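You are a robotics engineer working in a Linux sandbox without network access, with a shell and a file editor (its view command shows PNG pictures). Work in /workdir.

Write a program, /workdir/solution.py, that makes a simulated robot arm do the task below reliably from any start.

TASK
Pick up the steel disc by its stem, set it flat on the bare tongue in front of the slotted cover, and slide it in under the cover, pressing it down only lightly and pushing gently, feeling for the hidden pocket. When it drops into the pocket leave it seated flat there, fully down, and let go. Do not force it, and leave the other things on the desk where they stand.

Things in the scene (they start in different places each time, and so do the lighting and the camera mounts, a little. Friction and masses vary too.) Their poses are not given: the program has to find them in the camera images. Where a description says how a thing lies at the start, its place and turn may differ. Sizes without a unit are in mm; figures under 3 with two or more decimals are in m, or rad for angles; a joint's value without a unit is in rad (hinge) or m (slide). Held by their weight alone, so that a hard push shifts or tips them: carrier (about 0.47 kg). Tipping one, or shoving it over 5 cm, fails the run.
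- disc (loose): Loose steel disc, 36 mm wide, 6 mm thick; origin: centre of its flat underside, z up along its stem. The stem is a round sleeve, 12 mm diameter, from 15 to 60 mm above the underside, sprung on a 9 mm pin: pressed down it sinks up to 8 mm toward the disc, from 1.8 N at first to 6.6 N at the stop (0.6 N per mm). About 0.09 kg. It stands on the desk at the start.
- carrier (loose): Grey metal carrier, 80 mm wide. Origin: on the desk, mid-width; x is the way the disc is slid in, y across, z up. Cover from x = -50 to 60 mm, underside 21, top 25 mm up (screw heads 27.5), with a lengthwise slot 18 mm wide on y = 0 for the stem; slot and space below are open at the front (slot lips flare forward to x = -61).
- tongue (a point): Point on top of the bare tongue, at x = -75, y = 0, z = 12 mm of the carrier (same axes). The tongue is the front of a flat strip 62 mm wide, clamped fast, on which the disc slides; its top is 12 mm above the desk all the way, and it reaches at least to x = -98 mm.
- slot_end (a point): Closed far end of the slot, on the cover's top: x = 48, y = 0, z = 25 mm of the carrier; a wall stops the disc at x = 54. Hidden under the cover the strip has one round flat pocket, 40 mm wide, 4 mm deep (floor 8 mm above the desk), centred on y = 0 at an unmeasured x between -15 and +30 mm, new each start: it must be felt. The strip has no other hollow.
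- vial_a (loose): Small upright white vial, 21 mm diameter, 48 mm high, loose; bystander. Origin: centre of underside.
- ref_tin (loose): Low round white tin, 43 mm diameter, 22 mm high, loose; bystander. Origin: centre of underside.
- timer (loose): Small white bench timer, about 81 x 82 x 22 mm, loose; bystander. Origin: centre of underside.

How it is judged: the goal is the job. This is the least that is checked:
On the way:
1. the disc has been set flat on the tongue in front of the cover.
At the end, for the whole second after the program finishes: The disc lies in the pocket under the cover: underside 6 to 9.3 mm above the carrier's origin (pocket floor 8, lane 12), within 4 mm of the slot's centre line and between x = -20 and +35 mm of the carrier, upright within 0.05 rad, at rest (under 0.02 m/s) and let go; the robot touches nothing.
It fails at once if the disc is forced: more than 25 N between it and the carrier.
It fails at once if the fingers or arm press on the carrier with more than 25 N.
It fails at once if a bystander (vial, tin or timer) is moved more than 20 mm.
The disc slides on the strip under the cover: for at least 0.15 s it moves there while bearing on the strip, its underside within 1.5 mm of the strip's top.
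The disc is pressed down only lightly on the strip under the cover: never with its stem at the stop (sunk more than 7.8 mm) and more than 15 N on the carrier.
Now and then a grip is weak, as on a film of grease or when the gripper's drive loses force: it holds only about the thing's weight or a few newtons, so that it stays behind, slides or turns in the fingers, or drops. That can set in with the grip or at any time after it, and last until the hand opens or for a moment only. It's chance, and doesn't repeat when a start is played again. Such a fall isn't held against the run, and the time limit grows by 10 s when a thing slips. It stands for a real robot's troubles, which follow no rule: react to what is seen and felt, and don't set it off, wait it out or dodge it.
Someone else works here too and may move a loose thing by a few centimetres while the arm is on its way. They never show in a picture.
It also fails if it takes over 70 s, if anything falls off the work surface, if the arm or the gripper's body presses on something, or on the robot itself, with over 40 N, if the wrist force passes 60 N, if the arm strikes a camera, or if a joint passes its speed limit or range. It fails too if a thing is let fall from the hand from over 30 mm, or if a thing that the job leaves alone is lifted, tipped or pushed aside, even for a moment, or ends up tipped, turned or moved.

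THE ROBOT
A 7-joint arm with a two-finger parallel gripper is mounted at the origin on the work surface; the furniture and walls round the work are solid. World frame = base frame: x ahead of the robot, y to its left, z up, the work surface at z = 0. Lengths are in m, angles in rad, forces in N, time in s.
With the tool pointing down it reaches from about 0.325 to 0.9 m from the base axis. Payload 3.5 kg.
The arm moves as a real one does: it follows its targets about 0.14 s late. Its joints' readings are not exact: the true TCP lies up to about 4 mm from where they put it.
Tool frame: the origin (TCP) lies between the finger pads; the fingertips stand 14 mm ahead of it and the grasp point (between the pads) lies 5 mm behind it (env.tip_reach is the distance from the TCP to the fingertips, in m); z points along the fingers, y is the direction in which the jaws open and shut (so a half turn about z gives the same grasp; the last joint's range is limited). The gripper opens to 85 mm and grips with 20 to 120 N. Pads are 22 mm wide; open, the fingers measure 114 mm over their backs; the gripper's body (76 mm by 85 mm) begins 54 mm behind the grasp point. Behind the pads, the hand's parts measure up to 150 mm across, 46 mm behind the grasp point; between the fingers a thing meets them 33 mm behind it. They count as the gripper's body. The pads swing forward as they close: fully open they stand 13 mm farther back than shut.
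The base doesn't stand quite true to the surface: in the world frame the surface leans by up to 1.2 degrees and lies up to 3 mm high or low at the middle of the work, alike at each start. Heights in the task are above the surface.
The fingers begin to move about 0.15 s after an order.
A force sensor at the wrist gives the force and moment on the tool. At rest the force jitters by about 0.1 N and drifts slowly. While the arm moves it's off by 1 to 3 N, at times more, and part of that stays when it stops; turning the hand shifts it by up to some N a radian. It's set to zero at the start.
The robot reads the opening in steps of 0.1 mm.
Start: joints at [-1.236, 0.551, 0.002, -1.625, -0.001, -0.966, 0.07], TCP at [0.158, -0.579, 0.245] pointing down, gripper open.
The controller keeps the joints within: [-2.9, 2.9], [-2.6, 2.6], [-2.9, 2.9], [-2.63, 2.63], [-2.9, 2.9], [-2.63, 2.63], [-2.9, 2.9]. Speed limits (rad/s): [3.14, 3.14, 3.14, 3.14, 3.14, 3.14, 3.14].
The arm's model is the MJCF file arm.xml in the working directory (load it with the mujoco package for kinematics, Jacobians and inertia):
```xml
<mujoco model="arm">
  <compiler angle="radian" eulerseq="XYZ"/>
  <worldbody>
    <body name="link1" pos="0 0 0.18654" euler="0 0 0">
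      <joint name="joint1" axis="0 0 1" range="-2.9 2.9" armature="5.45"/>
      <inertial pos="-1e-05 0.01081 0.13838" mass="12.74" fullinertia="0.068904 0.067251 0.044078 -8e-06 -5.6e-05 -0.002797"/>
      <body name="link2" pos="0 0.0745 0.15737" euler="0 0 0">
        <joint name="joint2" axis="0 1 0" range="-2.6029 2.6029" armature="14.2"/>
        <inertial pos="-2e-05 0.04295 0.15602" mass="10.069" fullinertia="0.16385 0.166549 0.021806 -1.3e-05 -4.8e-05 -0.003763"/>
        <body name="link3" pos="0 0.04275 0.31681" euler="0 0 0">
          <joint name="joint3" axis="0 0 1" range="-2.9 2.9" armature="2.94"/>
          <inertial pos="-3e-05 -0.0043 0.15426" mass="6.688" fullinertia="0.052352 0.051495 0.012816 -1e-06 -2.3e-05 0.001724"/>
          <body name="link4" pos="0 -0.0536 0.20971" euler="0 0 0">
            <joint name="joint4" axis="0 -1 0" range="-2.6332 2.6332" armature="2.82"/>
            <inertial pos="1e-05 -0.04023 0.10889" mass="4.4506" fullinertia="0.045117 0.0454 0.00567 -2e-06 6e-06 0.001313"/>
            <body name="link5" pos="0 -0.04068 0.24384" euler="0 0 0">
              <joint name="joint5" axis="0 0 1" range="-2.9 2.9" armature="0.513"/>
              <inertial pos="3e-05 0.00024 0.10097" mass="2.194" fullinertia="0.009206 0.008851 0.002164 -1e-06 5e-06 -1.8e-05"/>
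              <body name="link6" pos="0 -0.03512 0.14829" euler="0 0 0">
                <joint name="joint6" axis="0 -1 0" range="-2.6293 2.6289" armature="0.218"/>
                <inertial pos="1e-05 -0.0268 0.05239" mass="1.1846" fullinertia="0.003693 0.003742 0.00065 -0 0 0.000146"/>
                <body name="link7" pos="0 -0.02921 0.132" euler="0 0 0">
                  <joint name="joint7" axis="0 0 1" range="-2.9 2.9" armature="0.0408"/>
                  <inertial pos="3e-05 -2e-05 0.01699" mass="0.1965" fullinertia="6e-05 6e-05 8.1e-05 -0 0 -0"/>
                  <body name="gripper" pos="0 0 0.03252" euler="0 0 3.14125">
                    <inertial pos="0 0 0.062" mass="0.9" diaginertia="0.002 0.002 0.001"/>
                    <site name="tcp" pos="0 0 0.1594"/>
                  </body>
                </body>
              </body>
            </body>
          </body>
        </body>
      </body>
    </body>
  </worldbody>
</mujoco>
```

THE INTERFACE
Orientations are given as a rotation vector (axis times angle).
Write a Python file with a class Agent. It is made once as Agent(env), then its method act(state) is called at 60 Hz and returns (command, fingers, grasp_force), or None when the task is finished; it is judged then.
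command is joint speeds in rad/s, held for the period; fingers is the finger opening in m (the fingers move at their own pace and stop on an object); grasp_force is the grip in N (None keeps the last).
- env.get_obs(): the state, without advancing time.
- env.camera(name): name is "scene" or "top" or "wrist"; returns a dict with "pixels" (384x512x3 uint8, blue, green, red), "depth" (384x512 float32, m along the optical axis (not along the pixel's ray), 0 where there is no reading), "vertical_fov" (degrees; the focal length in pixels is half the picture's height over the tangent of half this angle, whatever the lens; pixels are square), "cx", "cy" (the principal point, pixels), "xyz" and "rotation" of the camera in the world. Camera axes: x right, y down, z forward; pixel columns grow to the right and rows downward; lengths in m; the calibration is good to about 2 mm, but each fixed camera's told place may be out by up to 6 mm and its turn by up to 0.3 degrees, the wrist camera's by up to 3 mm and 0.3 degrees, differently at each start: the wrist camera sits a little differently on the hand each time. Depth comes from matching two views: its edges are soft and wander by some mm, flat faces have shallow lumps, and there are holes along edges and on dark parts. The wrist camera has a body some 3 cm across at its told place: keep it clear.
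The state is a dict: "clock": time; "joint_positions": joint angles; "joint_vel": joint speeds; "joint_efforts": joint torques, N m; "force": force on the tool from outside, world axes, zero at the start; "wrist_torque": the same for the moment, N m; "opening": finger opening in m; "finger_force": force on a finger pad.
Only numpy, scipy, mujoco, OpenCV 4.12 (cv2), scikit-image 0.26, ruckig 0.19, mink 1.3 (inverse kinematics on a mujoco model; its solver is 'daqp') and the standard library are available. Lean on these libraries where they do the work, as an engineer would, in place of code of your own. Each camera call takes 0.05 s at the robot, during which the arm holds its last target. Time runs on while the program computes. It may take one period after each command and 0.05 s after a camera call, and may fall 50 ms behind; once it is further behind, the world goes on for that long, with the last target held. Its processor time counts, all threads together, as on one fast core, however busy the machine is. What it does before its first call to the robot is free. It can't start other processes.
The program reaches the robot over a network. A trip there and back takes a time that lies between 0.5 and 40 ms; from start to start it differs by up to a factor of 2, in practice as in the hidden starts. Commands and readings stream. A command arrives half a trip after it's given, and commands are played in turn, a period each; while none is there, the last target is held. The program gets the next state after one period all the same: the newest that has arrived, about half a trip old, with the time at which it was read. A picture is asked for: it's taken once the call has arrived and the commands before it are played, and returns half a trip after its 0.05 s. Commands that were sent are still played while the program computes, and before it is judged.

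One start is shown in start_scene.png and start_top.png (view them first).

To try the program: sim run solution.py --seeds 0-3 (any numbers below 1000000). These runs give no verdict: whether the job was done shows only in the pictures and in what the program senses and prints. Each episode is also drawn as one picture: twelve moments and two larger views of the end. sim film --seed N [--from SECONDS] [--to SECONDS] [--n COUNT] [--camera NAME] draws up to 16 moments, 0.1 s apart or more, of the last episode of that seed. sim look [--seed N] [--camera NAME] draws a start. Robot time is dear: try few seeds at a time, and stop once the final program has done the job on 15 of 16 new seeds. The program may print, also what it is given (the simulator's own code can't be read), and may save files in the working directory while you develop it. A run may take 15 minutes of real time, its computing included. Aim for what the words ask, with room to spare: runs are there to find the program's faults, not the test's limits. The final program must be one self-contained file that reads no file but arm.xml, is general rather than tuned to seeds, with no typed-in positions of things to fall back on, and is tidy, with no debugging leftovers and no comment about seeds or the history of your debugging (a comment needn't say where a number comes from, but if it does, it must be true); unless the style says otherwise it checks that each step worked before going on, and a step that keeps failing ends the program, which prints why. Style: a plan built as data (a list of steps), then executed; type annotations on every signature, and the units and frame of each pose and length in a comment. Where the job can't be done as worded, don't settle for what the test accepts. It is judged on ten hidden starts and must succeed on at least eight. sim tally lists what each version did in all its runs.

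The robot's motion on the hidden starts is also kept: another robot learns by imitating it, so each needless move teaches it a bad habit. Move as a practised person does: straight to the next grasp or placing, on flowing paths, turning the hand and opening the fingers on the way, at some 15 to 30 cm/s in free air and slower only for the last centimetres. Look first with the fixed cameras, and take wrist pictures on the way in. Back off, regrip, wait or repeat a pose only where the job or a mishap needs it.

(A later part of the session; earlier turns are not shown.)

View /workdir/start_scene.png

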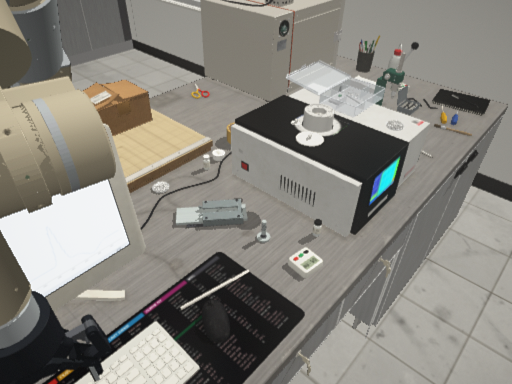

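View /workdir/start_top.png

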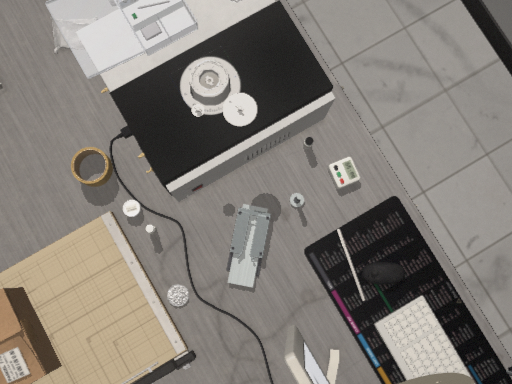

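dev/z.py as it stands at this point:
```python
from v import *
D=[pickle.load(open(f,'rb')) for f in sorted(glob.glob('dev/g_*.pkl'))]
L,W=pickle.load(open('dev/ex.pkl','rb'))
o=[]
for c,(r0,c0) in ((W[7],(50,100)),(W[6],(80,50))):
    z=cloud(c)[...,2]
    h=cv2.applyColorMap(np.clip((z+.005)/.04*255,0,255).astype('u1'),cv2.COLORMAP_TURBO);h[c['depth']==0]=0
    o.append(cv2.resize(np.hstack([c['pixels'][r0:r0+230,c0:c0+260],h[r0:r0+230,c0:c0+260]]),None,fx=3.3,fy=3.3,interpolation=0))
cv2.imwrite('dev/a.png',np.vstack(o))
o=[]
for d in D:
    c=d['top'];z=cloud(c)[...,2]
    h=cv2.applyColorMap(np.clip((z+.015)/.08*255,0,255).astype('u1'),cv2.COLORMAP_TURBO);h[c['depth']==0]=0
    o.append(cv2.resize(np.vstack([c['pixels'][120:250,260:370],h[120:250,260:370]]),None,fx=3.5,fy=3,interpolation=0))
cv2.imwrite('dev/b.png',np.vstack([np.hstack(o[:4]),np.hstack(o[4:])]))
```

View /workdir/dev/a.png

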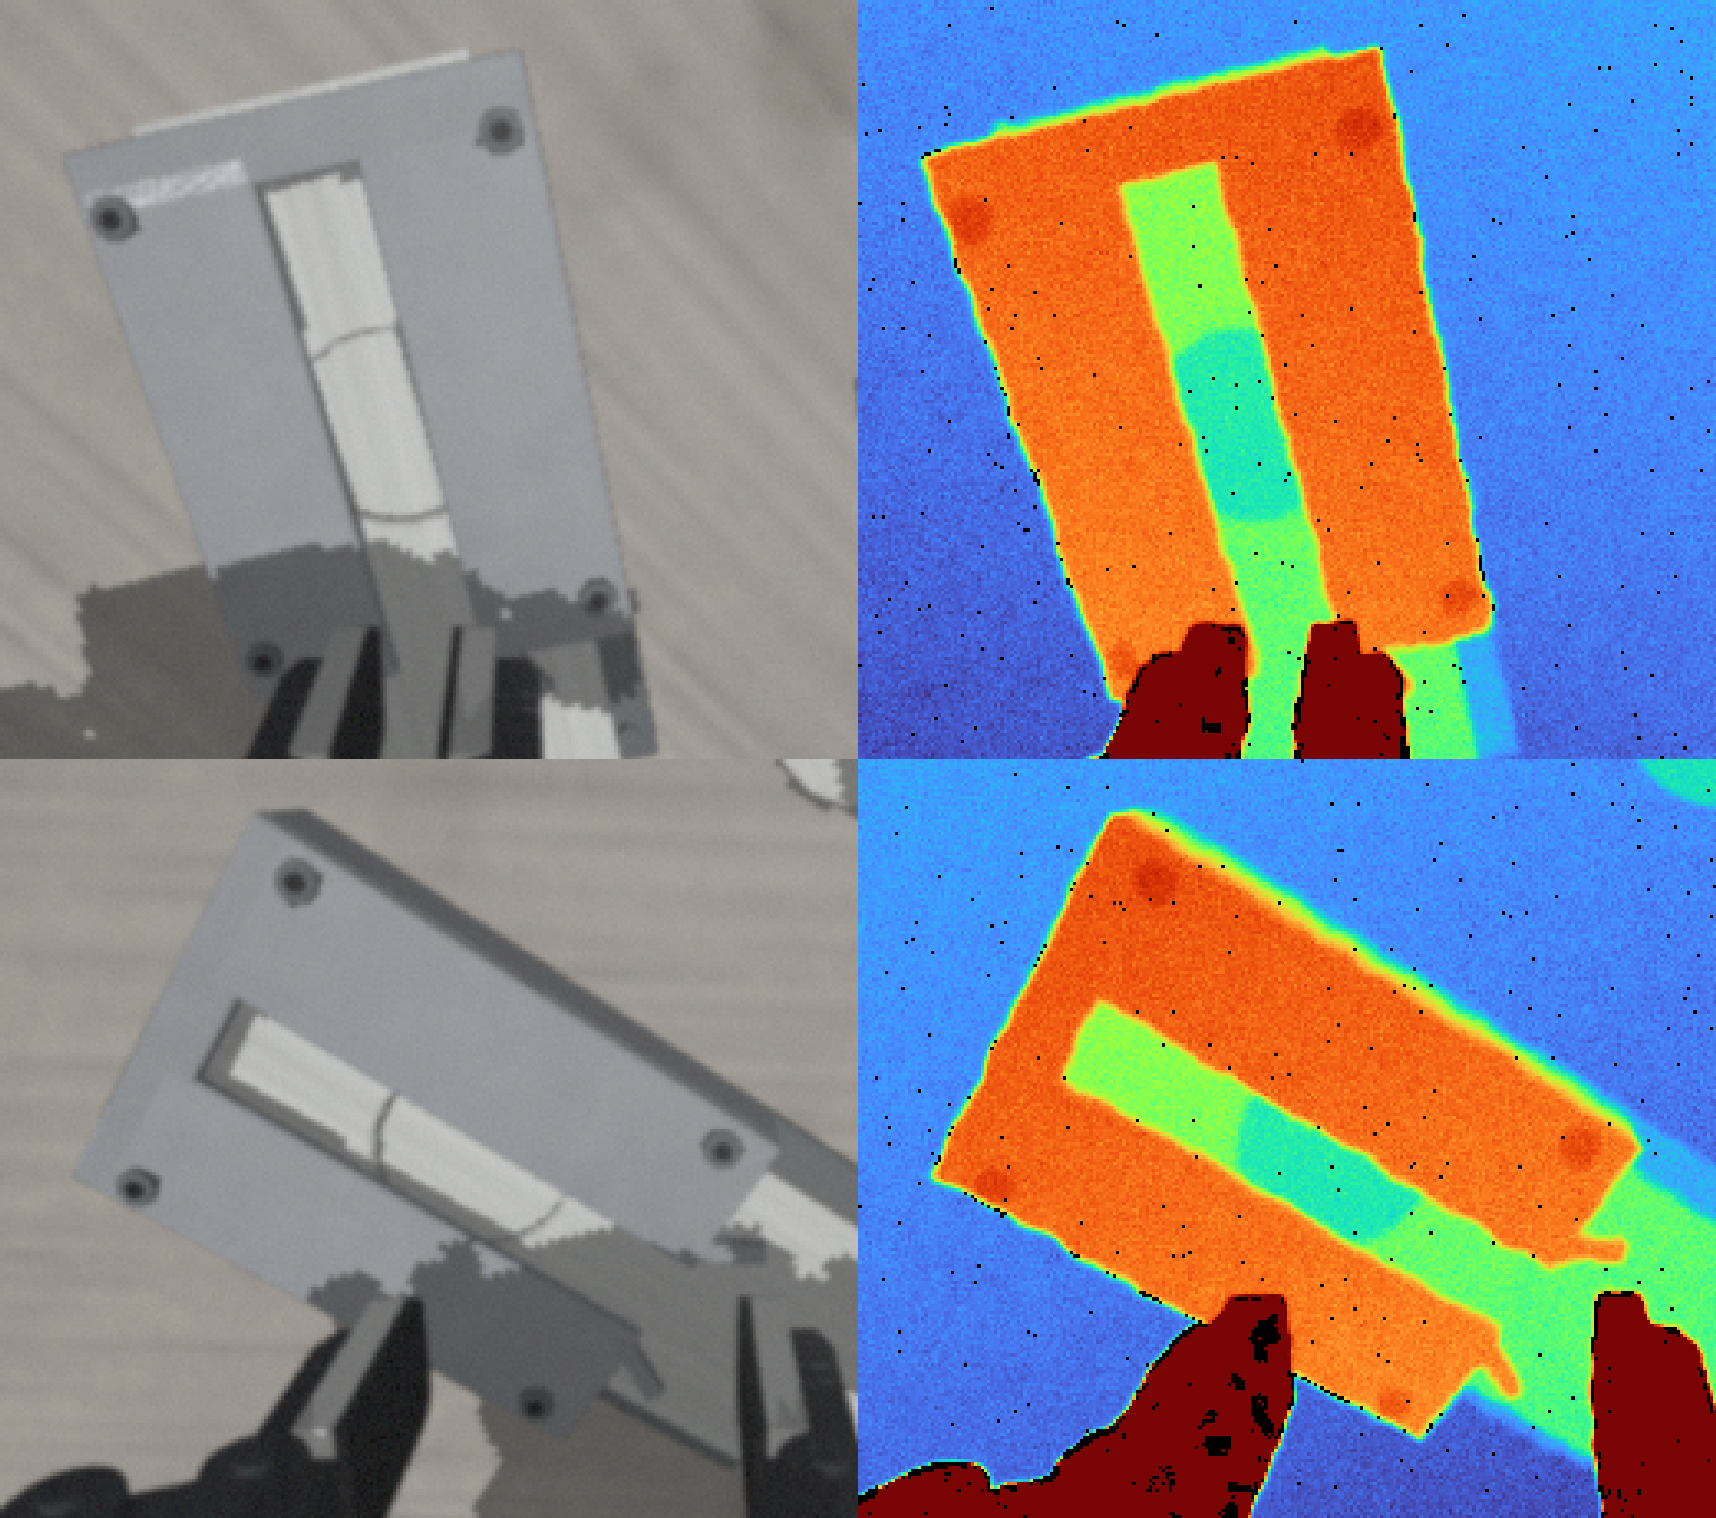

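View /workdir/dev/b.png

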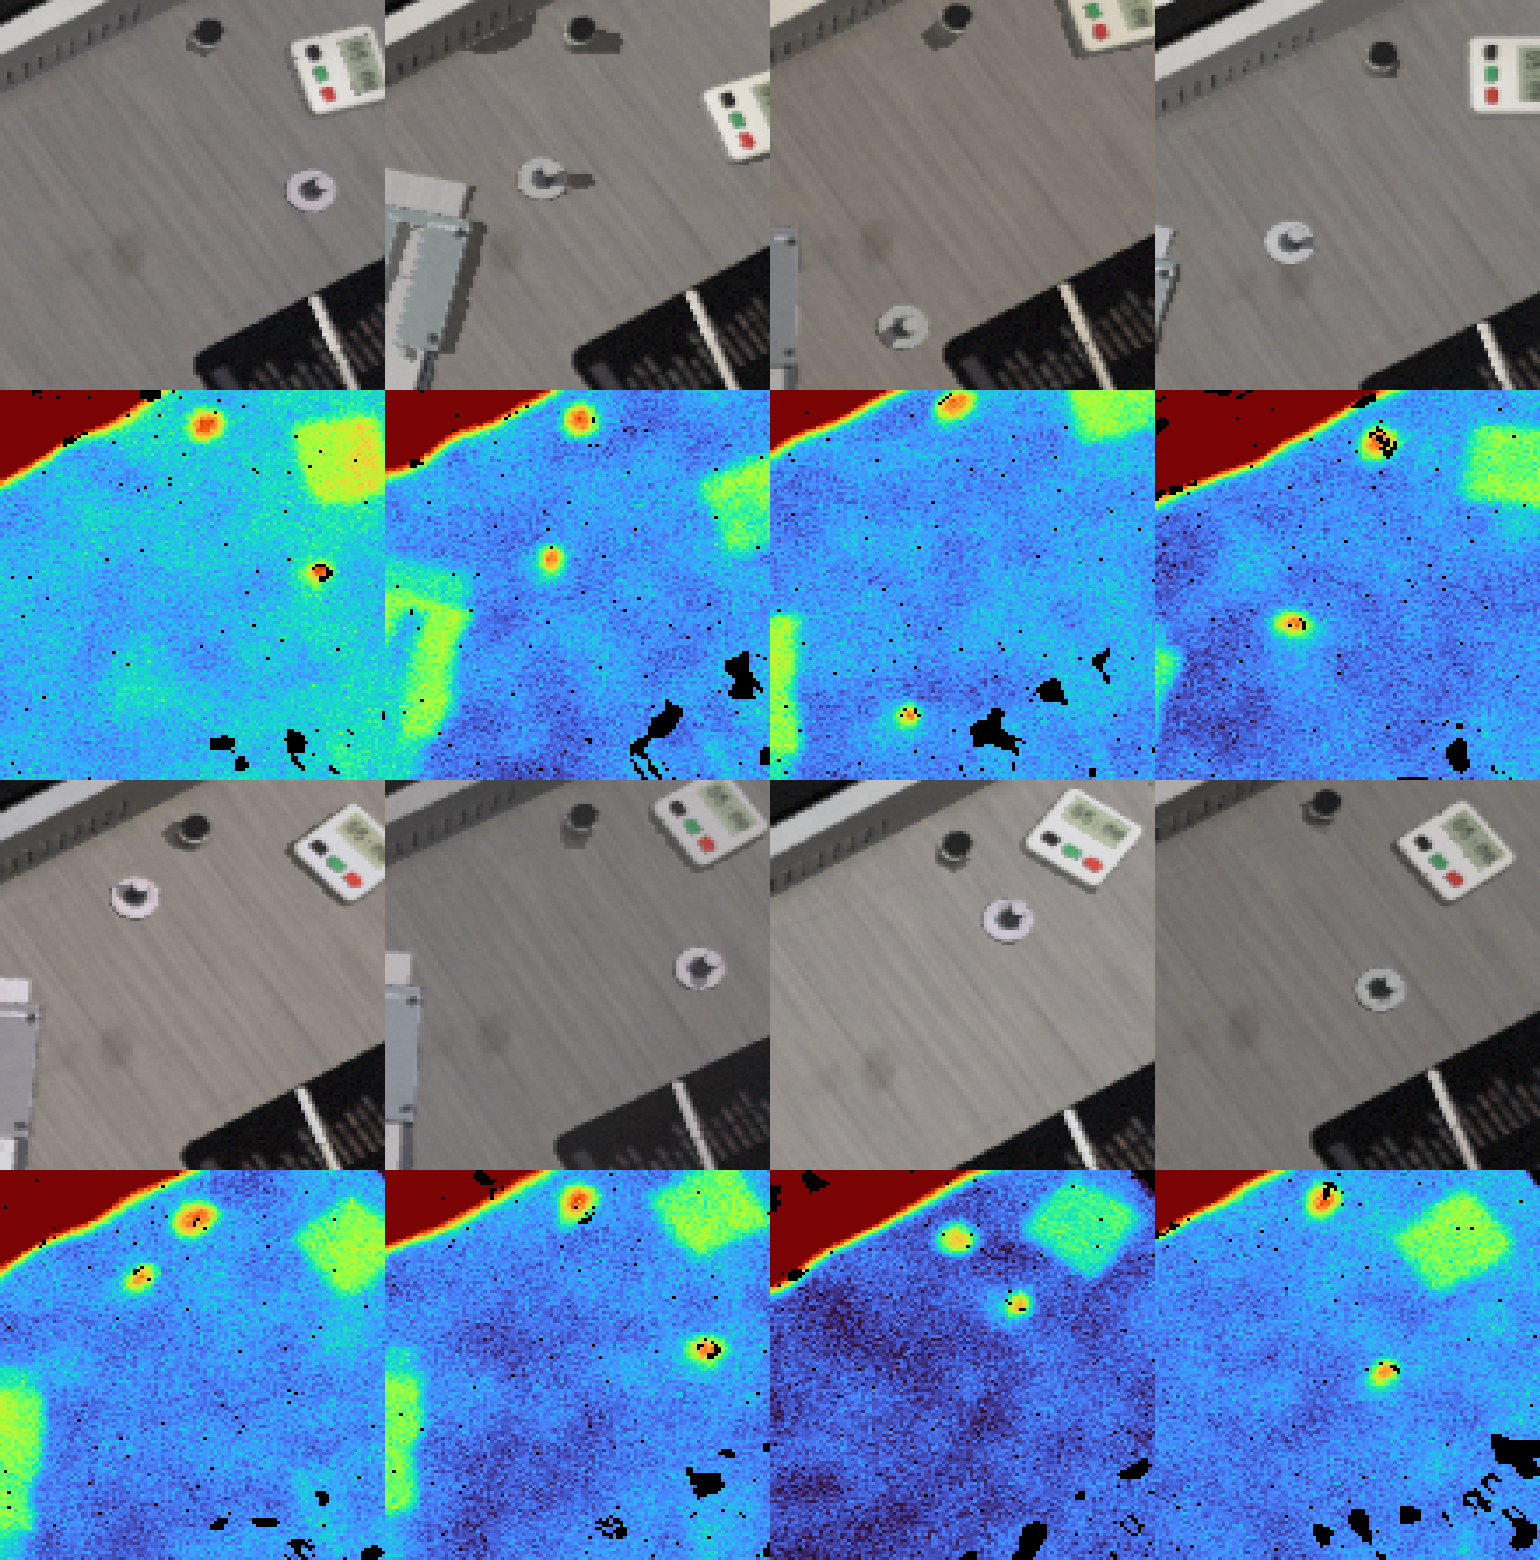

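```bash
cd /workdir; cat > solution.py <<'E'
"""Pick the steel disc up by its stem, slide it under the carrier's cover and seat it in the pocket.

Units: m, rad, N, s. Frames:
  world    the robot's base, as the joint readings place it
  desk     z up from the desk's surface, x and y next to the world's
  carrier  origin on the desk at mid-width, x the way in, z up
  disc     origin at the centre of the underside, z up the stem
  hand     origin at the TCP, x toward the wrist camera, y along the jaws, z up (away from the fingers)
"""
from __future__ import annotations

from collections import Counter, deque
from dataclasses import dataclass
from typing import Any, Callable, Iterator

import cv2
import mujoco
import numpy as np
import ruckig
from scipy import ndimage
from scipy.optimize import least_squares
from scipy.spatial.distance import cdist
from scipy.spatial.transform import Rotation

cv2.setNumThreads(1)

Array = np.ndarray
Motion = Iterator[None]  # yields once for each control period

# The robot.
PERIOD = 1 / 60  # s
START_JOINTS = np.array([-1.236, 0.551, 0.002, -1.625, -0.001, -0.966, 0.07])  # rad, the first target
JOINT_LIMITS = np.array([2.9, 2.6, 2.9, 2.63, 2.9, 2.63, 2.9]) - 0.05  # rad
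JOINT_SPEED = 2.2  # rad/s, the most that is commanded
TOOL_TO_HAND = np.diag([1.0, -1.0, -1.0])
# Upright cylinders that enclose the hand: x, y, z of the underside, radius (m, hand frame).
HAND_SHAPE = np.array([
    [0.0, 0.025, -0.014, 0.015], [0.0, -0.025, -0.014, 0.015],  # fingers
    [0.0, 0.050, 0.025, 0.022], [0.0, -0.050, 0.025, 0.022],  # knuckles
    [0.0, 0.0, 0.059, 0.050],  # body
    [0.082, 0.013, 0.105, 0.020],  # camera
])

# The disc (m, disc frame).
DISC_RADIUS = 0.018
DISC_THICKNESS = 0.006
STEM_RADIUS = 0.006
STEM_TOP = 0.060

# The carrier (m, carrier frame).
COVER_X = (-0.050, 0.060)
COVER_TOP = 0.025
COVER_THICKNESS = 0.004
HALF_WIDTH = 0.040
SLOT_HALF_WIDTH = 0.009
SLOT_END_X = 0.048
STRIP_HALF_WIDTH = 0.031
TONGUE_END_X = -0.098
LANE_Z = 0.012
POCKET_Z = 0.008
POCKET_X = (-0.015, 0.030)

# How the job is done.
GRIP_Z = 0.044  # m, disc frame: the TCP on the stem
HOVER_Z = 0.092  # m, disc frame: the TCP with the fingertips clear of the stem
OPEN = 0.040  # m between the pads
GRIP_FORCE = 50.0  # N
SET_DOWN_X = -0.078  # m, carrier frame: on the tongue, the rim clear of the slot's lips
SINK = 0.0055  # m, the stem's travel while sliding, of 8 mm
FREE_SPEED = 0.28  # m/s
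CARRY_SPEED = 0.20  # m/s
NEAR_SPEED = 0.09  # m/s
SLIDE_SPEED = 0.045  # m/s, where there can be no pocket
FEEL_SPEED = 0.012  # m/s
MAX_FAILURES = 4  # of any one step


class StepFailed(Exception):
    """A step's check did not pass."""


@dataclass(frozen=True)
class Pose:
    """A frame within another: origin in m, and rotation matrix."""

    pos: Array
    rot: Array

    @staticmethod
    def flat(x: float = 0.0, y: float = 0.0, z: float = 0.0, yaw: float = 0.0) -> Pose:
        c, s = np.cos(yaw), np.sin(yaw)
        return Pose(np.array([x, y, z]), np.array([[c, -s, 0.0], [s, c, 0.0], [0.0, 0.0, 1.0]]))

    @staticmethod
    def along(pos: Array, up: Array, yaw: float = 0.0) -> Pose:
        """Turned by yaw about z, then tilted the shortest way that brings z along `up`."""
        up = up / np.linalg.norm(up)
        axis = np.array([-up[1], up[0], 0.0]) / np.sinc(np.arccos(min(up[2], 1.0)) / np.pi)
        return Pose(np.asarray(pos, float), Rotation.from_rotvec(axis).as_matrix() @ Pose.flat(yaw=yaw).rot)

    @property
    def up(self) -> Array:
        return self.rot[:, 2]

    @property
    def yaw(self) -> float:
        return float(np.arctan2(self.rot[1, 0] - self.rot[0, 1], self.rot[0, 0] + self.rot[1, 1]))

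    def __matmul__(self, other: Pose) -> Pose:
        return Pose(self.outer(other.pos), self.rot @ other.rot)

    def inverse(self) -> Pose:
        return Pose(-self.pos @ self.rot, self.rot.T)

    def outer(self, points: Any) -> Array:
        """Points of this frame, in the outer frame."""
        return np.asarray(points) @ self.rot.T + self.pos

    def inner(self, points: Any) -> Array:
        """Points of the outer frame, in this frame."""
        return (np.asarray(points) - self.pos) @ self.rot


# ---------------------------------------------------------------- seeing


class View:
    """One picture: its points (m, world), and their heights above the desk that it shows."""

    def __init__(self, picture: dict[str, Any], roughness: float) -> None:
        """roughness: the scatter of the desk's points, in m."""
        self.camera = Pose(np.asarray(picture["xyz"]), Rotation.from_rotvec(picture["rotation"]).as_matrix())
        self.grey = np.log(cv2.cvtColor(picture["pixels"], cv2.COLOR_BGR2GRAY).astype(np.float32) + 10)
        depth = picture["depth"]
        depth = np.where(depth > 0, depth, cv2.medianBlur(depth, 3))
        depth = np.where(depth > 0, depth, np.float32(np.nan))
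        self.focal = depth.shape[0] / 2 / np.tan(np.radians(picture["vertical_fov"]) / 2)  # pixels
        self.centre = np.array([picture["cx"], picture["cy"]])  # pixels
        across = ((np.arange(depth.shape[1]) - self.centre[0]) / self.focal).astype(np.float32)
        down = ((np.arange(depth.shape[0]) - self.centre[1]) / self.focal).astype(np.float32)
        seen = cv2.merge([depth * across, depth * down[:, None], depth])
        self.points = cv2.transform(seen, np.c_[self.camera.rot, self.camera.pos])
        self.desk = fit_desk(self.points[::8, ::8].reshape(-1, 3), roughness)  # world
        self.height = self.points @ self.desk.up.astype(np.float32) - np.float32(self.desk.up @ self.desk.pos)

    def sample(self, image: Array, points: Array) -> Array:
        """The image's values where the points (m, world, rows x columns x 3) would show; NaN outside."""
        seen = self.camera.inner(points)
        pixels = (seen[..., :2] / seen[..., 2:] * self.focal + self.centre).astype(np.float32)
        return cv2.remap(image, pixels, None, cv2.INTER_LINEAR, borderValue=np.nan)

    def between(self, low: float, high: float, stride: int = 1) -> Array:
        """The points (m, world) between two heights above the desk."""
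        height = self.height[::stride, ::stride]
        return self.points[::stride, ::stride][(height > low) & (height < high)].astype(float)


def fit_desk(points: Array, roughness: float) -> Pose:
    """The desk frame (world): the plane near z = 0 that holds the most points (m, world)."""
    points = points[np.abs(points[:, 2]) < 0.025].astype(float)
    if len(points) < 100:
        raise StepFailed("the camera does not see the desk")
    basis, z = np.c_[points[:, :2], np.ones(len(points))], points[:, 2]
    triples = np.random.default_rng(0).integers(len(points), size=(80, 3))
    planes = (np.linalg.pinv(basis[triples]) @ z[triples][..., None])[..., 0]
    plane = planes[np.argmax((np.abs(planes @ basis.T - z) < roughness).sum(axis=1))]
    for _ in range(3):
        close = np.abs(basis @ plane - z) < 1.5 * roughness
        plane = np.linalg.lstsq(basis[close], z[close], rcond=None)[0]
    return Pose.along(np.array([0.0, 0.0, plane[2]]), np.array([-plane[0], -plane[1], 1.0]))


def match_carrier(view: View, near: Array, radius: float, yaws: Array) -> Pose | None:
    """The carrier (world), roughly: the best match of its relief within `radius` of `near` (m, world)."""
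    cell, half = 0.004, 27  # m; cells from the template's middle to its edge
    cells = int(radius / cell) + half
    size = 2 * cells + 1
    centre = view.desk.inner(near)[:2]
    points = view.desk.inner(view.between(-0.012, 0.04, 1 if view.camera.pos[2] > 0.6 else 2))
    index = np.rint((points[:, :2] - centre) / cell).astype(int) + cells
    inside = ((index >= 0) & (index < size)).all(axis=1)
    index, z = index[inside] @ [size, 1], points[inside, 2]
    count = np.bincount(index, minlength=size * size)
    relief = np.bincount(index, z, size * size) / np.maximum(count, 1)
    likeness = [(1.5 * np.exp(-((relief - level) / 0.007) ** 2) - 0.5) * (count > 0)
                for level in (COVER_TOP, LANE_Z, 0.0)]
    scene = np.stack(likeness, axis=-1).reshape(size, size, 3).astype(np.float32)
    grid = np.moveaxis(np.mgrid[-half:half + 1, -half:half + 1], 0, -1) * cell
    best_score, best = 150.0, None  # a score counts the cells that agree
    for yaw in yaws:
        x, y = np.moveaxis(grid @ Pose.flat(yaw=yaw).rot[:2, :2], -1, 0)
        y = np.abs(y)
        slot = (x < SLOT_END_X) & (y < SLOT_HALF_WIDTH)
        cover = (x > COVER_X[0]) & (x < COVER_X[1]) & (y < HALF_WIDTH) & ~slot
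        strip = (x > TONGUE_END_X) & (x < SLOT_END_X) & (y < STRIP_HALF_WIDTH) & ~cover
        beside = (x > TONGUE_END_X) & (x < COVER_X[1]) & (y > HALF_WIDTH) & (y < HALF_WIDTH + 0.012)
        template = np.stack([cover, strip, 0.5 * beside], axis=-1).astype(np.float32)
        _, score, _, (column, row) = cv2.minMaxLoc(cv2.matchTemplate(scene, template, cv2.TM_CCORR))
        if score > best_score:
            place = centre + (np.array([row, column]) + half - cells) * cell
            best_score, best = score, view.desk @ Pose.flat(*place, yaw=yaw)
    return best


def cover_edges() -> tuple[Array, Array, Array]:
    """Points on the cover's top edges, their outward normals and their walls' depths (m, carrier frame)."""
    runs = [((SLOT_END_X, -0.005), (SLOT_END_X, 0.005), (-1, 0), COVER_THICKNESS)]
    for side in (-1, 1):
        runs += [((-0.045, side * HALF_WIDTH), (0.055, side * HALF_WIDTH), (0, side), COVER_TOP),
                 ((-0.042, side * SLOT_HALF_WIDTH), (0.043, side * SLOT_HALF_WIDTH), (0, -side), COVER_THICKNESS),
                 ((COVER_X[0], side * 0.021), (COVER_X[0], side * 0.030), (-1, 0), COVER_THICKNESS),
                 ((COVER_X[1], side * 0.002), (COVER_X[1], side * 0.035), (1, 0), COVER_TOP)]
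    rows = np.array([[*point, COVER_TOP, *normal, 0.0, wall] for start, end, normal, wall in runs
                     for point in np.linspace(start, end, int(np.hypot(*np.subtract(end, start)) / 0.002))])
    return rows[:, :3], rows[:, 3:6], rows[:, 6]


COVER_EDGES = cover_edges()


def fit_carrier(view: View, carrier: Pose) -> Pose | None:
    """The carrier (world), finely: its cover's edges laid onto the steps in a close depth picture."""
    edge, normal, wall = COVER_EDGES
    rough = view.desk.inverse() @ carrier
    carrier = view.desk @ Pose.flat(*rough.pos[:2], yaw=rough.yaw)
    for span in (0.008, 0.005, 0.004):  # m to each side of an edge
        offsets = np.linspace(-span, span, 33)
        profile = view.sample(view.height, carrier.outer(edge[:, None] + offsets[:, None] * normal[:, None]))
        top, foot = profile[:, :2].mean(axis=1), profile[:, -2:].mean(axis=1)
        clean = (np.abs(top - COVER_TOP) < 0.004) & (top - foot > 0.008) & (profile.max(axis=1) < 0.031)
        if (clean & (normal[:, 1] != 0)).sum() < 30 or (clean & (normal[:, 0] != 0)).sum() < 3:
            return None
        at, out, drop = edge[clean], normal[clean], (top - foot)[clean]
        above = np.clip((profile[clean] - foot[clean, None]) / drop[:, None] * 4 - 1.5, 0, 1)
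        found = offsets[0] + (above.sum(axis=1) - 0.5) * (offsets[1] - offsets[0])
        # Where a wall faces the camera, the half-way height shows outside the edge.
        sight = carrier.inner(view.camera.pos) - at
        found -= np.maximum((sight * out).sum(axis=1) / sight[:, 2], 0) * np.minimum(drop / 2, wall[clean])
        rates = np.c_[out[:, :2], at[:, 0] * out[:, 1] - at[:, 1] * out[:, 0], np.ones(len(at))]
        weight = np.ones(len(at))
        for _ in range(4):
            shift = np.linalg.lstsq(rates * weight[:, None], found * weight, rcond=None)[0]
            weight = 1 / np.hypot(1, (found - rates @ shift) / 0.0008)
        carrier = carrier @ Pose.flat(*shift[:2], yaw=shift[2])
    return carrier @ Pose.flat(z=float(np.median(top[clean])) - COVER_TOP)


def find_rim(view: View, disc: Pose, span: float, blur: float, angles: Array) -> tuple[Pose, float]:
    """The disc (world) moved by up to `span` to where its bright face ends in a rim, and that rim's contrast.

    blur is the distance (m) to each side of the rim at which brightness is compared; angles (disc frame)
    are the part of the rim to look at.
    """
    steps = np.linspace(-span, span, 21)
    shifts = np.stack(np.meshgrid(steps, steps, [DISC_THICKNESS]), axis=-1).reshape(-1, 1, 3)
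    ring = np.c_[np.cos(angles), np.sin(angles), np.zeros(len(angles))]
    inside, outside = (view.sample(view.grey, disc.outer(shifts + ring * (DISC_RADIUS + side * blur)))
                       for side in (-1, 1))
    contrast = np.tanh(np.nan_to_num(inside - outside) / 0.2).mean(axis=1)
    best = contrast > contrast.max() - 0.02
    return disc @ Pose.flat(*shifts[best, 0, :2].mean(axis=0)), float(contrast.max())


def spot_disc(view: View) -> Pose | None:
    """The disc (world) from afar: a narrow peak in the relief with a bright ring about its foot."""
    relief = cv2.blur(np.nan_to_num(view.height, nan=0.01), (3, 3))
    peaks = relief - cv2.morphologyEx(relief, cv2.MORPH_OPEN, np.ones((13, 13), np.uint8))
    labels, count = ndimage.label((peaks > 0.018) & (relief < 0.085) & (np.abs(relief - peaks) < 0.02))
    best_contrast, best = 0.35, None
    for label, box in enumerate(ndimage.find_objects(labels), 1):
        points = view.points[box][(labels[box] == label) & np.isfinite(view.height[box])]
        if len(points) >= 4:
            guess = view.desk @ Pose.flat(*view.desk.inner(points.mean(axis=0))[:2])
            disc, contrast = find_rim(view, guess, 0.012, 0.003, np.linspace(0, 2 * np.pi, 24, endpoint=False))
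            if contrast > best_contrast:
                best_contrast, best = contrast, disc
    return best


def find_stem(view: View, hand: Pose, near: Array) -> Pose | None:
    """The free-standing disc (world) in a wrist picture: the slim stem next to `near` (m, world)."""
    points = view.between(0.034, 0.095)
    points = points[hand.inner(points)[:, 2] < -0.018]  # below the fingertips
    points = view.desk.inner(points[np.linalg.norm(points[:, :2] - near[:2], axis=1) < 0.12])
    if len(points) < 20:
        return None
    index = ((points[:, :2] - points[:, :2].min(axis=0)) / 0.002).astype(int)
    count = np.zeros(index.max(axis=0) + 1)
    np.add.at(count, tuple(index.T), 1)
    labels, total = ndimage.label(ndimage.binary_dilation(count >= 3))
    stems = []
    for label in range(1, total + 1):
        blob = points[labels[tuple(index.T)] == label]
        top = np.percentile(blob[:, 2], 90)
        cap = blob[blob[:, 2] > top - 0.002]
        middle = cap.mean(axis=0)
        radius = np.sqrt(2 * cap[:, :2].var(axis=0).sum())
        if len(cap) >= 15 and top > STEM_TOP - 0.005 and 0.003 < radius < STEM_RADIUS + 0.002:
            stems.append(view.desk @ Pose.flat(*middle[:2], np.median(cap[:, 2]) - STEM_TOP))
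    return min(stems, key=lambda stem: np.linalg.norm(stem.pos - near), default=None)


def find_held_disc(view: View, hand: Pose) -> Pose | None:
    """The disc (hand frame) as it hangs from the fingers, by the half of its face that the camera sees."""
    points = hand.inner(view.between(-0.01, 0.12, 2))
    radius = np.linalg.norm(points[:, :2], axis=1)
    face = points[(points[:, 0] > 0.002) & (radius > 0.009) & (radius < 0.016) & (points[:, 2] < -0.02)]
    if len(face) < 30:
        return None
    level = np.median(face[:, 2])
    if np.mean(np.abs(face[:, 2] - level) < 0.002) < 0.6:
        return None
    guess = hand @ Pose.flat(z=level - DISC_THICKNESS)
    disc, contrast = find_rim(view, guess, 0.005, 0.0008, np.linspace(-1.4, 1.4, 36))
    return hand.inverse() @ disc if contrast > 0.3 else None


def choose_yaw(obstacles: Array, places: Array, wanted: float) -> float:
    """The hand's yaw (world) next to `wanted` that keeps it clear at all TCP places (m, world)."""
    obstacles = obstacles[cdist(obstacles[:, :2], places[:, :2]).min(axis=1) < 0.16]
    yaws = wanted + np.radians(np.arange(-70, 71, 10))
    room = np.full(len(yaws), 0.035)  # m; more than this is not needed
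    for x, y, z, radius in HAND_SHAPE:
        tall = obstacles[obstacles[:, 2] > places[:, 2].min() + z - 0.005, :2]
        for i, yaw in enumerate(yaws if len(tall) else []):
            centres = places[:, :2] + Pose.flat(yaw=yaw).outer([x, y, 0.0])[:2]
            room[i] = min(room[i], cdist(tall, centres).min() - radius)
    return float(yaws[np.argmax(room - 0.005 * np.abs(yaws - wanted))])


# ---------------------------------------------------------------- moving


class Arm:
    """Leads the hand along jerk-limited paths whose goal may change at any time."""

    def __init__(self) -> None:
        self.model = mujoco.MjModel.from_xml_path("arm.xml")
        self.data = mujoco.MjData(self.model)
        self.joints = START_JOINTS.copy()  # rad, the controller's target
        self.target = self.goal = self.hand_at(self.joints)  # world
        self.arrived = True
        self.planner = ruckig.Ruckig(6, PERIOD)
        self.now, self.next = ruckig.InputParameter(6), ruckig.OutputParameter(6)
        self.now.current_position = self.now.target_position = self.coordinates(self.target)
        self.now.synchronization = ruckig.Synchronization.Phase
        self.go(self.target, NEAR_SPEED)

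    @staticmethod
    def coordinates(hand: Pose) -> list[float]:
        """Position (m), the x and y of the up axis, and yaw (rad), all in the world frame."""
        return [*hand.pos, *hand.up[:2], hand.yaw]

    def hand_at(self, joints: Array) -> Pose:
        self.data.qpos[:] = joints
        mujoco.mj_kinematics(self.model, self.data)
        return Pose(self.data.site_xpos[0].copy(), self.data.site_xmat[0].reshape(3, 3) @ TOOL_TO_HAND)

    def go(self, goal: Pose, speed: float) -> None:
        """Head for the hand pose `goal` (world) at up to `speed` (m/s)."""
        way = np.abs(goal.pos - self.target.pos)
        share = np.maximum(way / max(np.linalg.norm(way), 1e-6), 0.35)
        self.now.target_position = self.coordinates(goal)
        self.now.max_velocity = [*(speed * share), 0.6, 0.6, 1.2]
        self.now.max_acceleration = [0.7, 0.7, 0.7, 2.0, 2.0, 3.0]
        self.now.max_jerk = [5.0, 5.0, 5.0, 15.0, 15.0, 20.0]
        self.goal, self.arrived = goal, False

    def remaining(self) -> Array:
        """From the present target to the goal (m, world)."""
        return self.goal.pos - self.target.pos

    def advance(self) -> Array:
        """The joint speeds (rad/s) for the next period."""
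        self.arrived = self.planner.update(self.now, self.next) == ruckig.Result.Finished
        self.next.pass_to_input(self.now)
        x, y, z, up_x, up_y, yaw = self.next.new_position
        up = np.array([up_x, up_y, np.sqrt(1 - up_x ** 2 - up_y ** 2)])
        self.target = Pose.along(np.array([x, y, z]), up, yaw)
        joints, jacobian = self.joints.copy(), np.zeros((6, 7))
        for _ in range(2):
            hand = self.hand_at(joints)
            mujoco.mj_comPos(self.model, self.data)
            mujoco.mj_jacSite(self.model, self.data, jacobian[:3], jacobian[3:], 0)
            jacobian[:, 2] = 0  # the third joint stays put, which keeps the elbow up
            error = np.r_[self.target.pos - hand.pos, Rotation.from_matrix(self.target.rot @ hand.rot.T).as_rotvec()]
            joints += jacobian.T @ np.linalg.solve(jacobian @ jacobian.T + 1e-5 * np.eye(6), error)
        speeds = (np.clip(joints, -JOINT_LIMITS, JOINT_LIMITS) - self.joints) / PERIOD
        speeds /= max(1.0, np.abs(speeds).max() / JOINT_SPEED)
        self.joints += speeds * PERIOD
        return speeds


# ---------------------------------------------------------------- the job


@dataclass(frozen=True)
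class Step:
    name: str
    action: Callable[[], Motion]


class Agent:
    def __init__(self, env: Any) -> None:
        self.env = env
        self.arm = Arm()
        self.fingers = OPEN
        self.forces: deque[Array] = deque(maxlen=120)
        self.plan = [
            Step("survey", self.survey), Step("reach", self.reach), Step("grip", self.grip),
            Step("carry", self.carry), Step("set down", self.set_down), Step("slide", self.slide),
            Step("release", self.release),
        ]
        self.run = self.execute()

    def act(self, state: dict[str, Any]) -> tuple[Array, float, float] | None:
        self.state = state
        self.forces.append(np.asarray(state["force"]))
        try:
            next(self.run)
        except StopIteration:
            return None
        return self.arm.advance(), self.fingers, GRIP_FORCE

    def execute(self) -> Motion:
        for step in self.plan:
            self.step = step.name
            try:
                yield from step.action()
            except StepFailed as why:
                print(step.name, why)
                return

    @property
    def hand(self) -> Pose:
        return self.arm.hand_at(self.state["joint_positions"])

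    def force(self, periods: int, ago: int = 0) -> Array:
        recent = list(self.forces)
        return np.mean(recent[max(len(recent) - periods - ago, 0):len(recent) - ago], axis=0) @ self.carrier.rot

    def look(self) -> tuple[View, Pose]:
        view = View(self.env.camera("wrist"), 0.0008)
        return view, view.camera @ self.mount.inverse()

    def until(self, done: Callable[[], bool]) -> Motion:
        while not (done() or self.arm.arrived):
            yield

    def wait(self, seconds: float) -> Motion:
        for _ in range(round(seconds / PERIOD)):
            yield

    def survey(self) -> Motion:
        top = View(self.env.camera("top"), 0.003)
        picture = self.env.camera("wrist")
        self.mount = self.hand.inverse() @ Pose(picture["xyz"], Rotation.from_rotvec(picture["rotation"]).as_matrix())
        self.disc = spot_disc(top)
        self.carrier = match_carrier(top, self.disc.pos, 0.4, np.radians(np.arange(-180, 180, 10)))
        self.obstacles = top.between(0.03, 0.5, 2)
        self.obstacles = self.obstacles[np.linalg.norm(self.obstacles[:, :2] - self.disc.pos[:2], axis=1) > 0.025]
        lane = self.carrier.outer([[x, 0, LANE_Z + GRIP_Z - SINK] for x in (SET_DOWN_X, 0.035)])
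        self.slide_yaw = choose_yaw(self.obstacles, lane, self.carrier.yaw)
        self.grip_yaw = choose_yaw(self.obstacles, self.disc.outer([[0, 0, GRIP_Z]]), self.slide_yaw)
        yield

    def over_disc(self, z: float) -> Pose:
        return Pose.along(self.disc.outer([0, 0, z]), self.disc.up, self.grip_yaw)

    def over_lane(self, x: float, z: float) -> Pose:
        hand = Pose.along(np.zeros(3), self.carrier.up, self.slide_yaw)
        return Pose(self.carrier.outer([x, 0, z]) - hand.outer(self.held), hand.rot)

    def reach(self) -> Motion:
        for distance in (0.10, 0.015):
            self.arm.go(self.over_disc(HOVER_Z), FREE_SPEED)
            yield from self.until(lambda: np.linalg.norm(self.arm.remaining()) < distance)
            view, hand = self.look()
            self.disc = find_stem(view, hand, self.disc.pos) or self.disc
        self.arm.go(self.over_disc(GRIP_Z), NEAR_SPEED)
        yield from self.until(lambda: False)

    def grip(self) -> Motion:
        self.fingers = 0.0
        yield from self.wait(0.7)

    def see(self) -> None:
        view, hand = self.look()
        held = find_held_disc(view, hand)
        if held is not None:
            self.held = held.pos
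        rough = match_carrier(view, self.carrier.pos, 0.07, self.carrier.yaw + np.radians(np.arange(-24, 25, 6)))
        fine = rough and fit_carrier(view, rough)
        self.carrier = fine or self.carrier
        print("%.2f" % self.state["clock"], held and (held.pos * 1e3).round(2), fine and ((fine.pos * 1e3).round(2), round(np.degrees(fine.yaw), 2), (fine.up * 1e3).round(1)))

    def carry(self) -> Motion:
        self.held = np.array([0, 0, -GRIP_Z])
        self.arm.go(self.over_disc(GRIP_Z + 0.038), CARRY_SPEED)
        yield from self.until(lambda: self.arm.remaining()[2] < 0.008)
        self.see()
        for distance in (0.06, 0.008):
            self.arm.go(self.over_lane(SET_DOWN_X, 0.038), CARRY_SPEED)
            yield from self.until(lambda: np.linalg.norm(self.arm.remaining()) < distance)
            self.see()

    def set_down(self) -> Motion:
        self.arm.go(self.over_lane(SET_DOWN_X, LANE_Z + 0.003), NEAR_SPEED)
        yield from self.until(lambda: self.arm.remaining()[2] > -0.003)
        self.arm.go(self.over_lane(SET_DOWN_X, LANE_Z - SINK), 0.025)
        yield from self.until(lambda: False)
        yield from self.wait(0.3)
        held = self.held.copy()
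        self.see()
        self.held[2] = held[2]

    def slide(self) -> Motion:
        self.arm.go(self.over_lane(POCKET_X[0] - 0.005, LANE_Z - SINK), SLIDE_SPEED)
        yield from self.until(lambda: np.linalg.norm(self.arm.remaining()) < 0.003)
        self.arm.go(self.over_lane(POCKET_X[1] + 0.003, LANE_Z - SINK), FEEL_SPEED)
        yield from self.wait(0.2)
        yield from self.until(lambda: (self.force(4) - self.force(20, 15))[0] < -2.5)
        self.arm.go(self.hand, FEEL_SPEED)
        yield from self.wait(0.6)
        self.look()

    def release(self) -> Motion:
        self.fingers = 0.03
        yield from self.wait(0.35)
        self.arm.go(self.arm.target @ Pose.flat(z=0.06), 0.15)
        yield from self.until(lambda: False)
        yield from self.wait(0.1)
        view, hand = self.look()
        stem = find_stem(view, hand, hand.pos)
        print(stem and self.carrier.inner(stem.pos) * 1e3)
E
cat > dev/t.py <<'E'
import sys,time,pickle,glob;sys.path.insert(0,'.')
from solution import *
np.set_printoptions(precision=2,suppress=True,linewidth=200)
D=[pickle.load(open(f,'rb')) for f in sorted(glob.glob('dev/g_*.pkl'))]
for d in D:
    t0=time.time();v=View(d['top'],.003);t1=time.time();s=spot_disc(v);t2=time.time();c=match_carrier(v,s.pos,.4,np.radians(np.arange(-180,180,10)));t3=time.time()
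    ob=v.between(.03,.5,2);lane=c.outer([[x,0,.05] for x in(-.078,.035)]);y=choose_yaw(ob,lane,c.yaw);t4=time.time()
    print(s.pos*1e3,find_rim(v,s,.001,.003,np.linspace(0,6.28,24))[1],c.pos*1e3,np.degrees([c.yaw,y]),v.desk.up*1e3,np.diff([t0,t1,t2,t3,t4])*1e3)
L,W=pickle.load(open('dev/ex.pkl','rb'));a=Arm()
mount=a.hand_at(W[-1]['after']['joint_positions']).inverse()@View(W[-1],.001).camera
for w in W:
    t0=time.time();v=View(w,.0008);t1=time.time();h=v.camera@mount.inverse();s=find_stem(v,h,np.array([.52,-.17,0]));t2=time.time()
    c=match_carrier(v,np.array([.52,-.04,0]),.07,np.radians(np.arange(-24,25,6)));t3=time.time();f=c and fit_carrier(v,c);t4=time.time()
    print(s and s.pos*1e3,c and c.pos*1e3,f and (f.pos*1e3,round(np.degrees(f.yaw),2)),v.desk.up*1e3,np.diff([t0,t1,t2,t3,t4])*1e3)
E
OMP_NUM_THREADS=1 python dev/t.py
```

```text
[ 593.89 -277.82    7.36] 0.945512056350708 [517.91  -1.86   2.33] [  0. -70.] [-10.43  15.33 999.83] [ 11.7   30.83 166.8    4.95]
[ 608.43 -170.51    0.29] 0.8040850162506104 [524.45 -62.52  -2.11] [-10.  40.] [-15.46  10.25 999.83] [  2.67  27.82 162.43   3.85]
[ 471.69 -153.42    0.1 ] 0.7745962738990784 [491.7  -37.42  -0.55] [ 0. 60.] [-12.12   7.69 999.9 ] [  2.46  23.15 160.74   3.71]
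[ 576.5  -139.61   -1.81] 0.7994814515113831 [504.51  -3.62  -3.82] [-10. -10.] [ -9.97   9.46 999.91] [  2.8   29.86 164.04   4.04]
[ 668.54 -159.42    0.55] 0.8754129409790039 [516.56 -43.44  -2.45] [-10. -80.] [-11.71  10.52 999.88] [  2.23  26.73 163.53   3.98]
[ 603.46 -291.41    0.31] 0.9123015999794006 [519.5  -51.44  -4.53] [0. 0.] [-17.28  14.13 999.75] [  2.07  32.81 160.01   4.06]
[ 658.44 -237.47   -4.94] 0.8561010956764221 [494.47   6.51  -9.3 ] [-10. -80.] [-11.77   9.95 999.88] [  2.1   19.9  160.17   4.11]
[ 576.85 -239.03    0.18] 0.9122247695922852 [516.89   8.95  -3.41] [ 10. -30.] [-19.62   9.73 999.76] [  2.25  25.64 162.58   4.7 ]
[ 474.1  -163.35    0.55] None None [-10.32  22.51 999.69] [ 2.06  1.43 13.41  0.  ]
[ 478.2  -164.44    0.93] None None [-15.23  22.51 999.63] [ 3.45  1.46 13.72  0.  ]
[ 478.   -163.85    1.25] None None [-17.48  19.34 999.66] [ 2.3   1.7  13.57  0.  ]
[ 478.   -163.68    1.15] None None [-16.68  20.21 999.66] [ 2.44  1.68 13.71  0.  ]
[ 478.91 -162.96    1.46] [464.   -48.    -0.43] None [-17.91  18.38 999.67] [ 2.58  1.67 13.93  0.55]
None [499.97 -47.98   1.12] (array([500.49, -48.16,   1.13]), np.float64(-1.32)) [-20.08  15.77 999.67] [ 2.52  1.06 14.5   2.21]
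None [495.97 -43.98   1.07] (array([498.53, -45.66,   1.14]), np.float64(-1.21)) [-19.68  14.12 999.71] [ 2.11  0.76 14.44  2.29]
None [495.98 -43.98   1.07] (array([495.97, -45.46,   1.04]), np.float64(-0.96)) [-18.4   13.2  999.74] [ 2.23  0.79 15.67  3.15]
None [491.98 -47.98   0.89] (array([495.39, -46.79,   0.91]), np.float64(-1.39)) [-17.56  14.63 999.74] [ 2.15  1.54 13.9   2.1 ]
```

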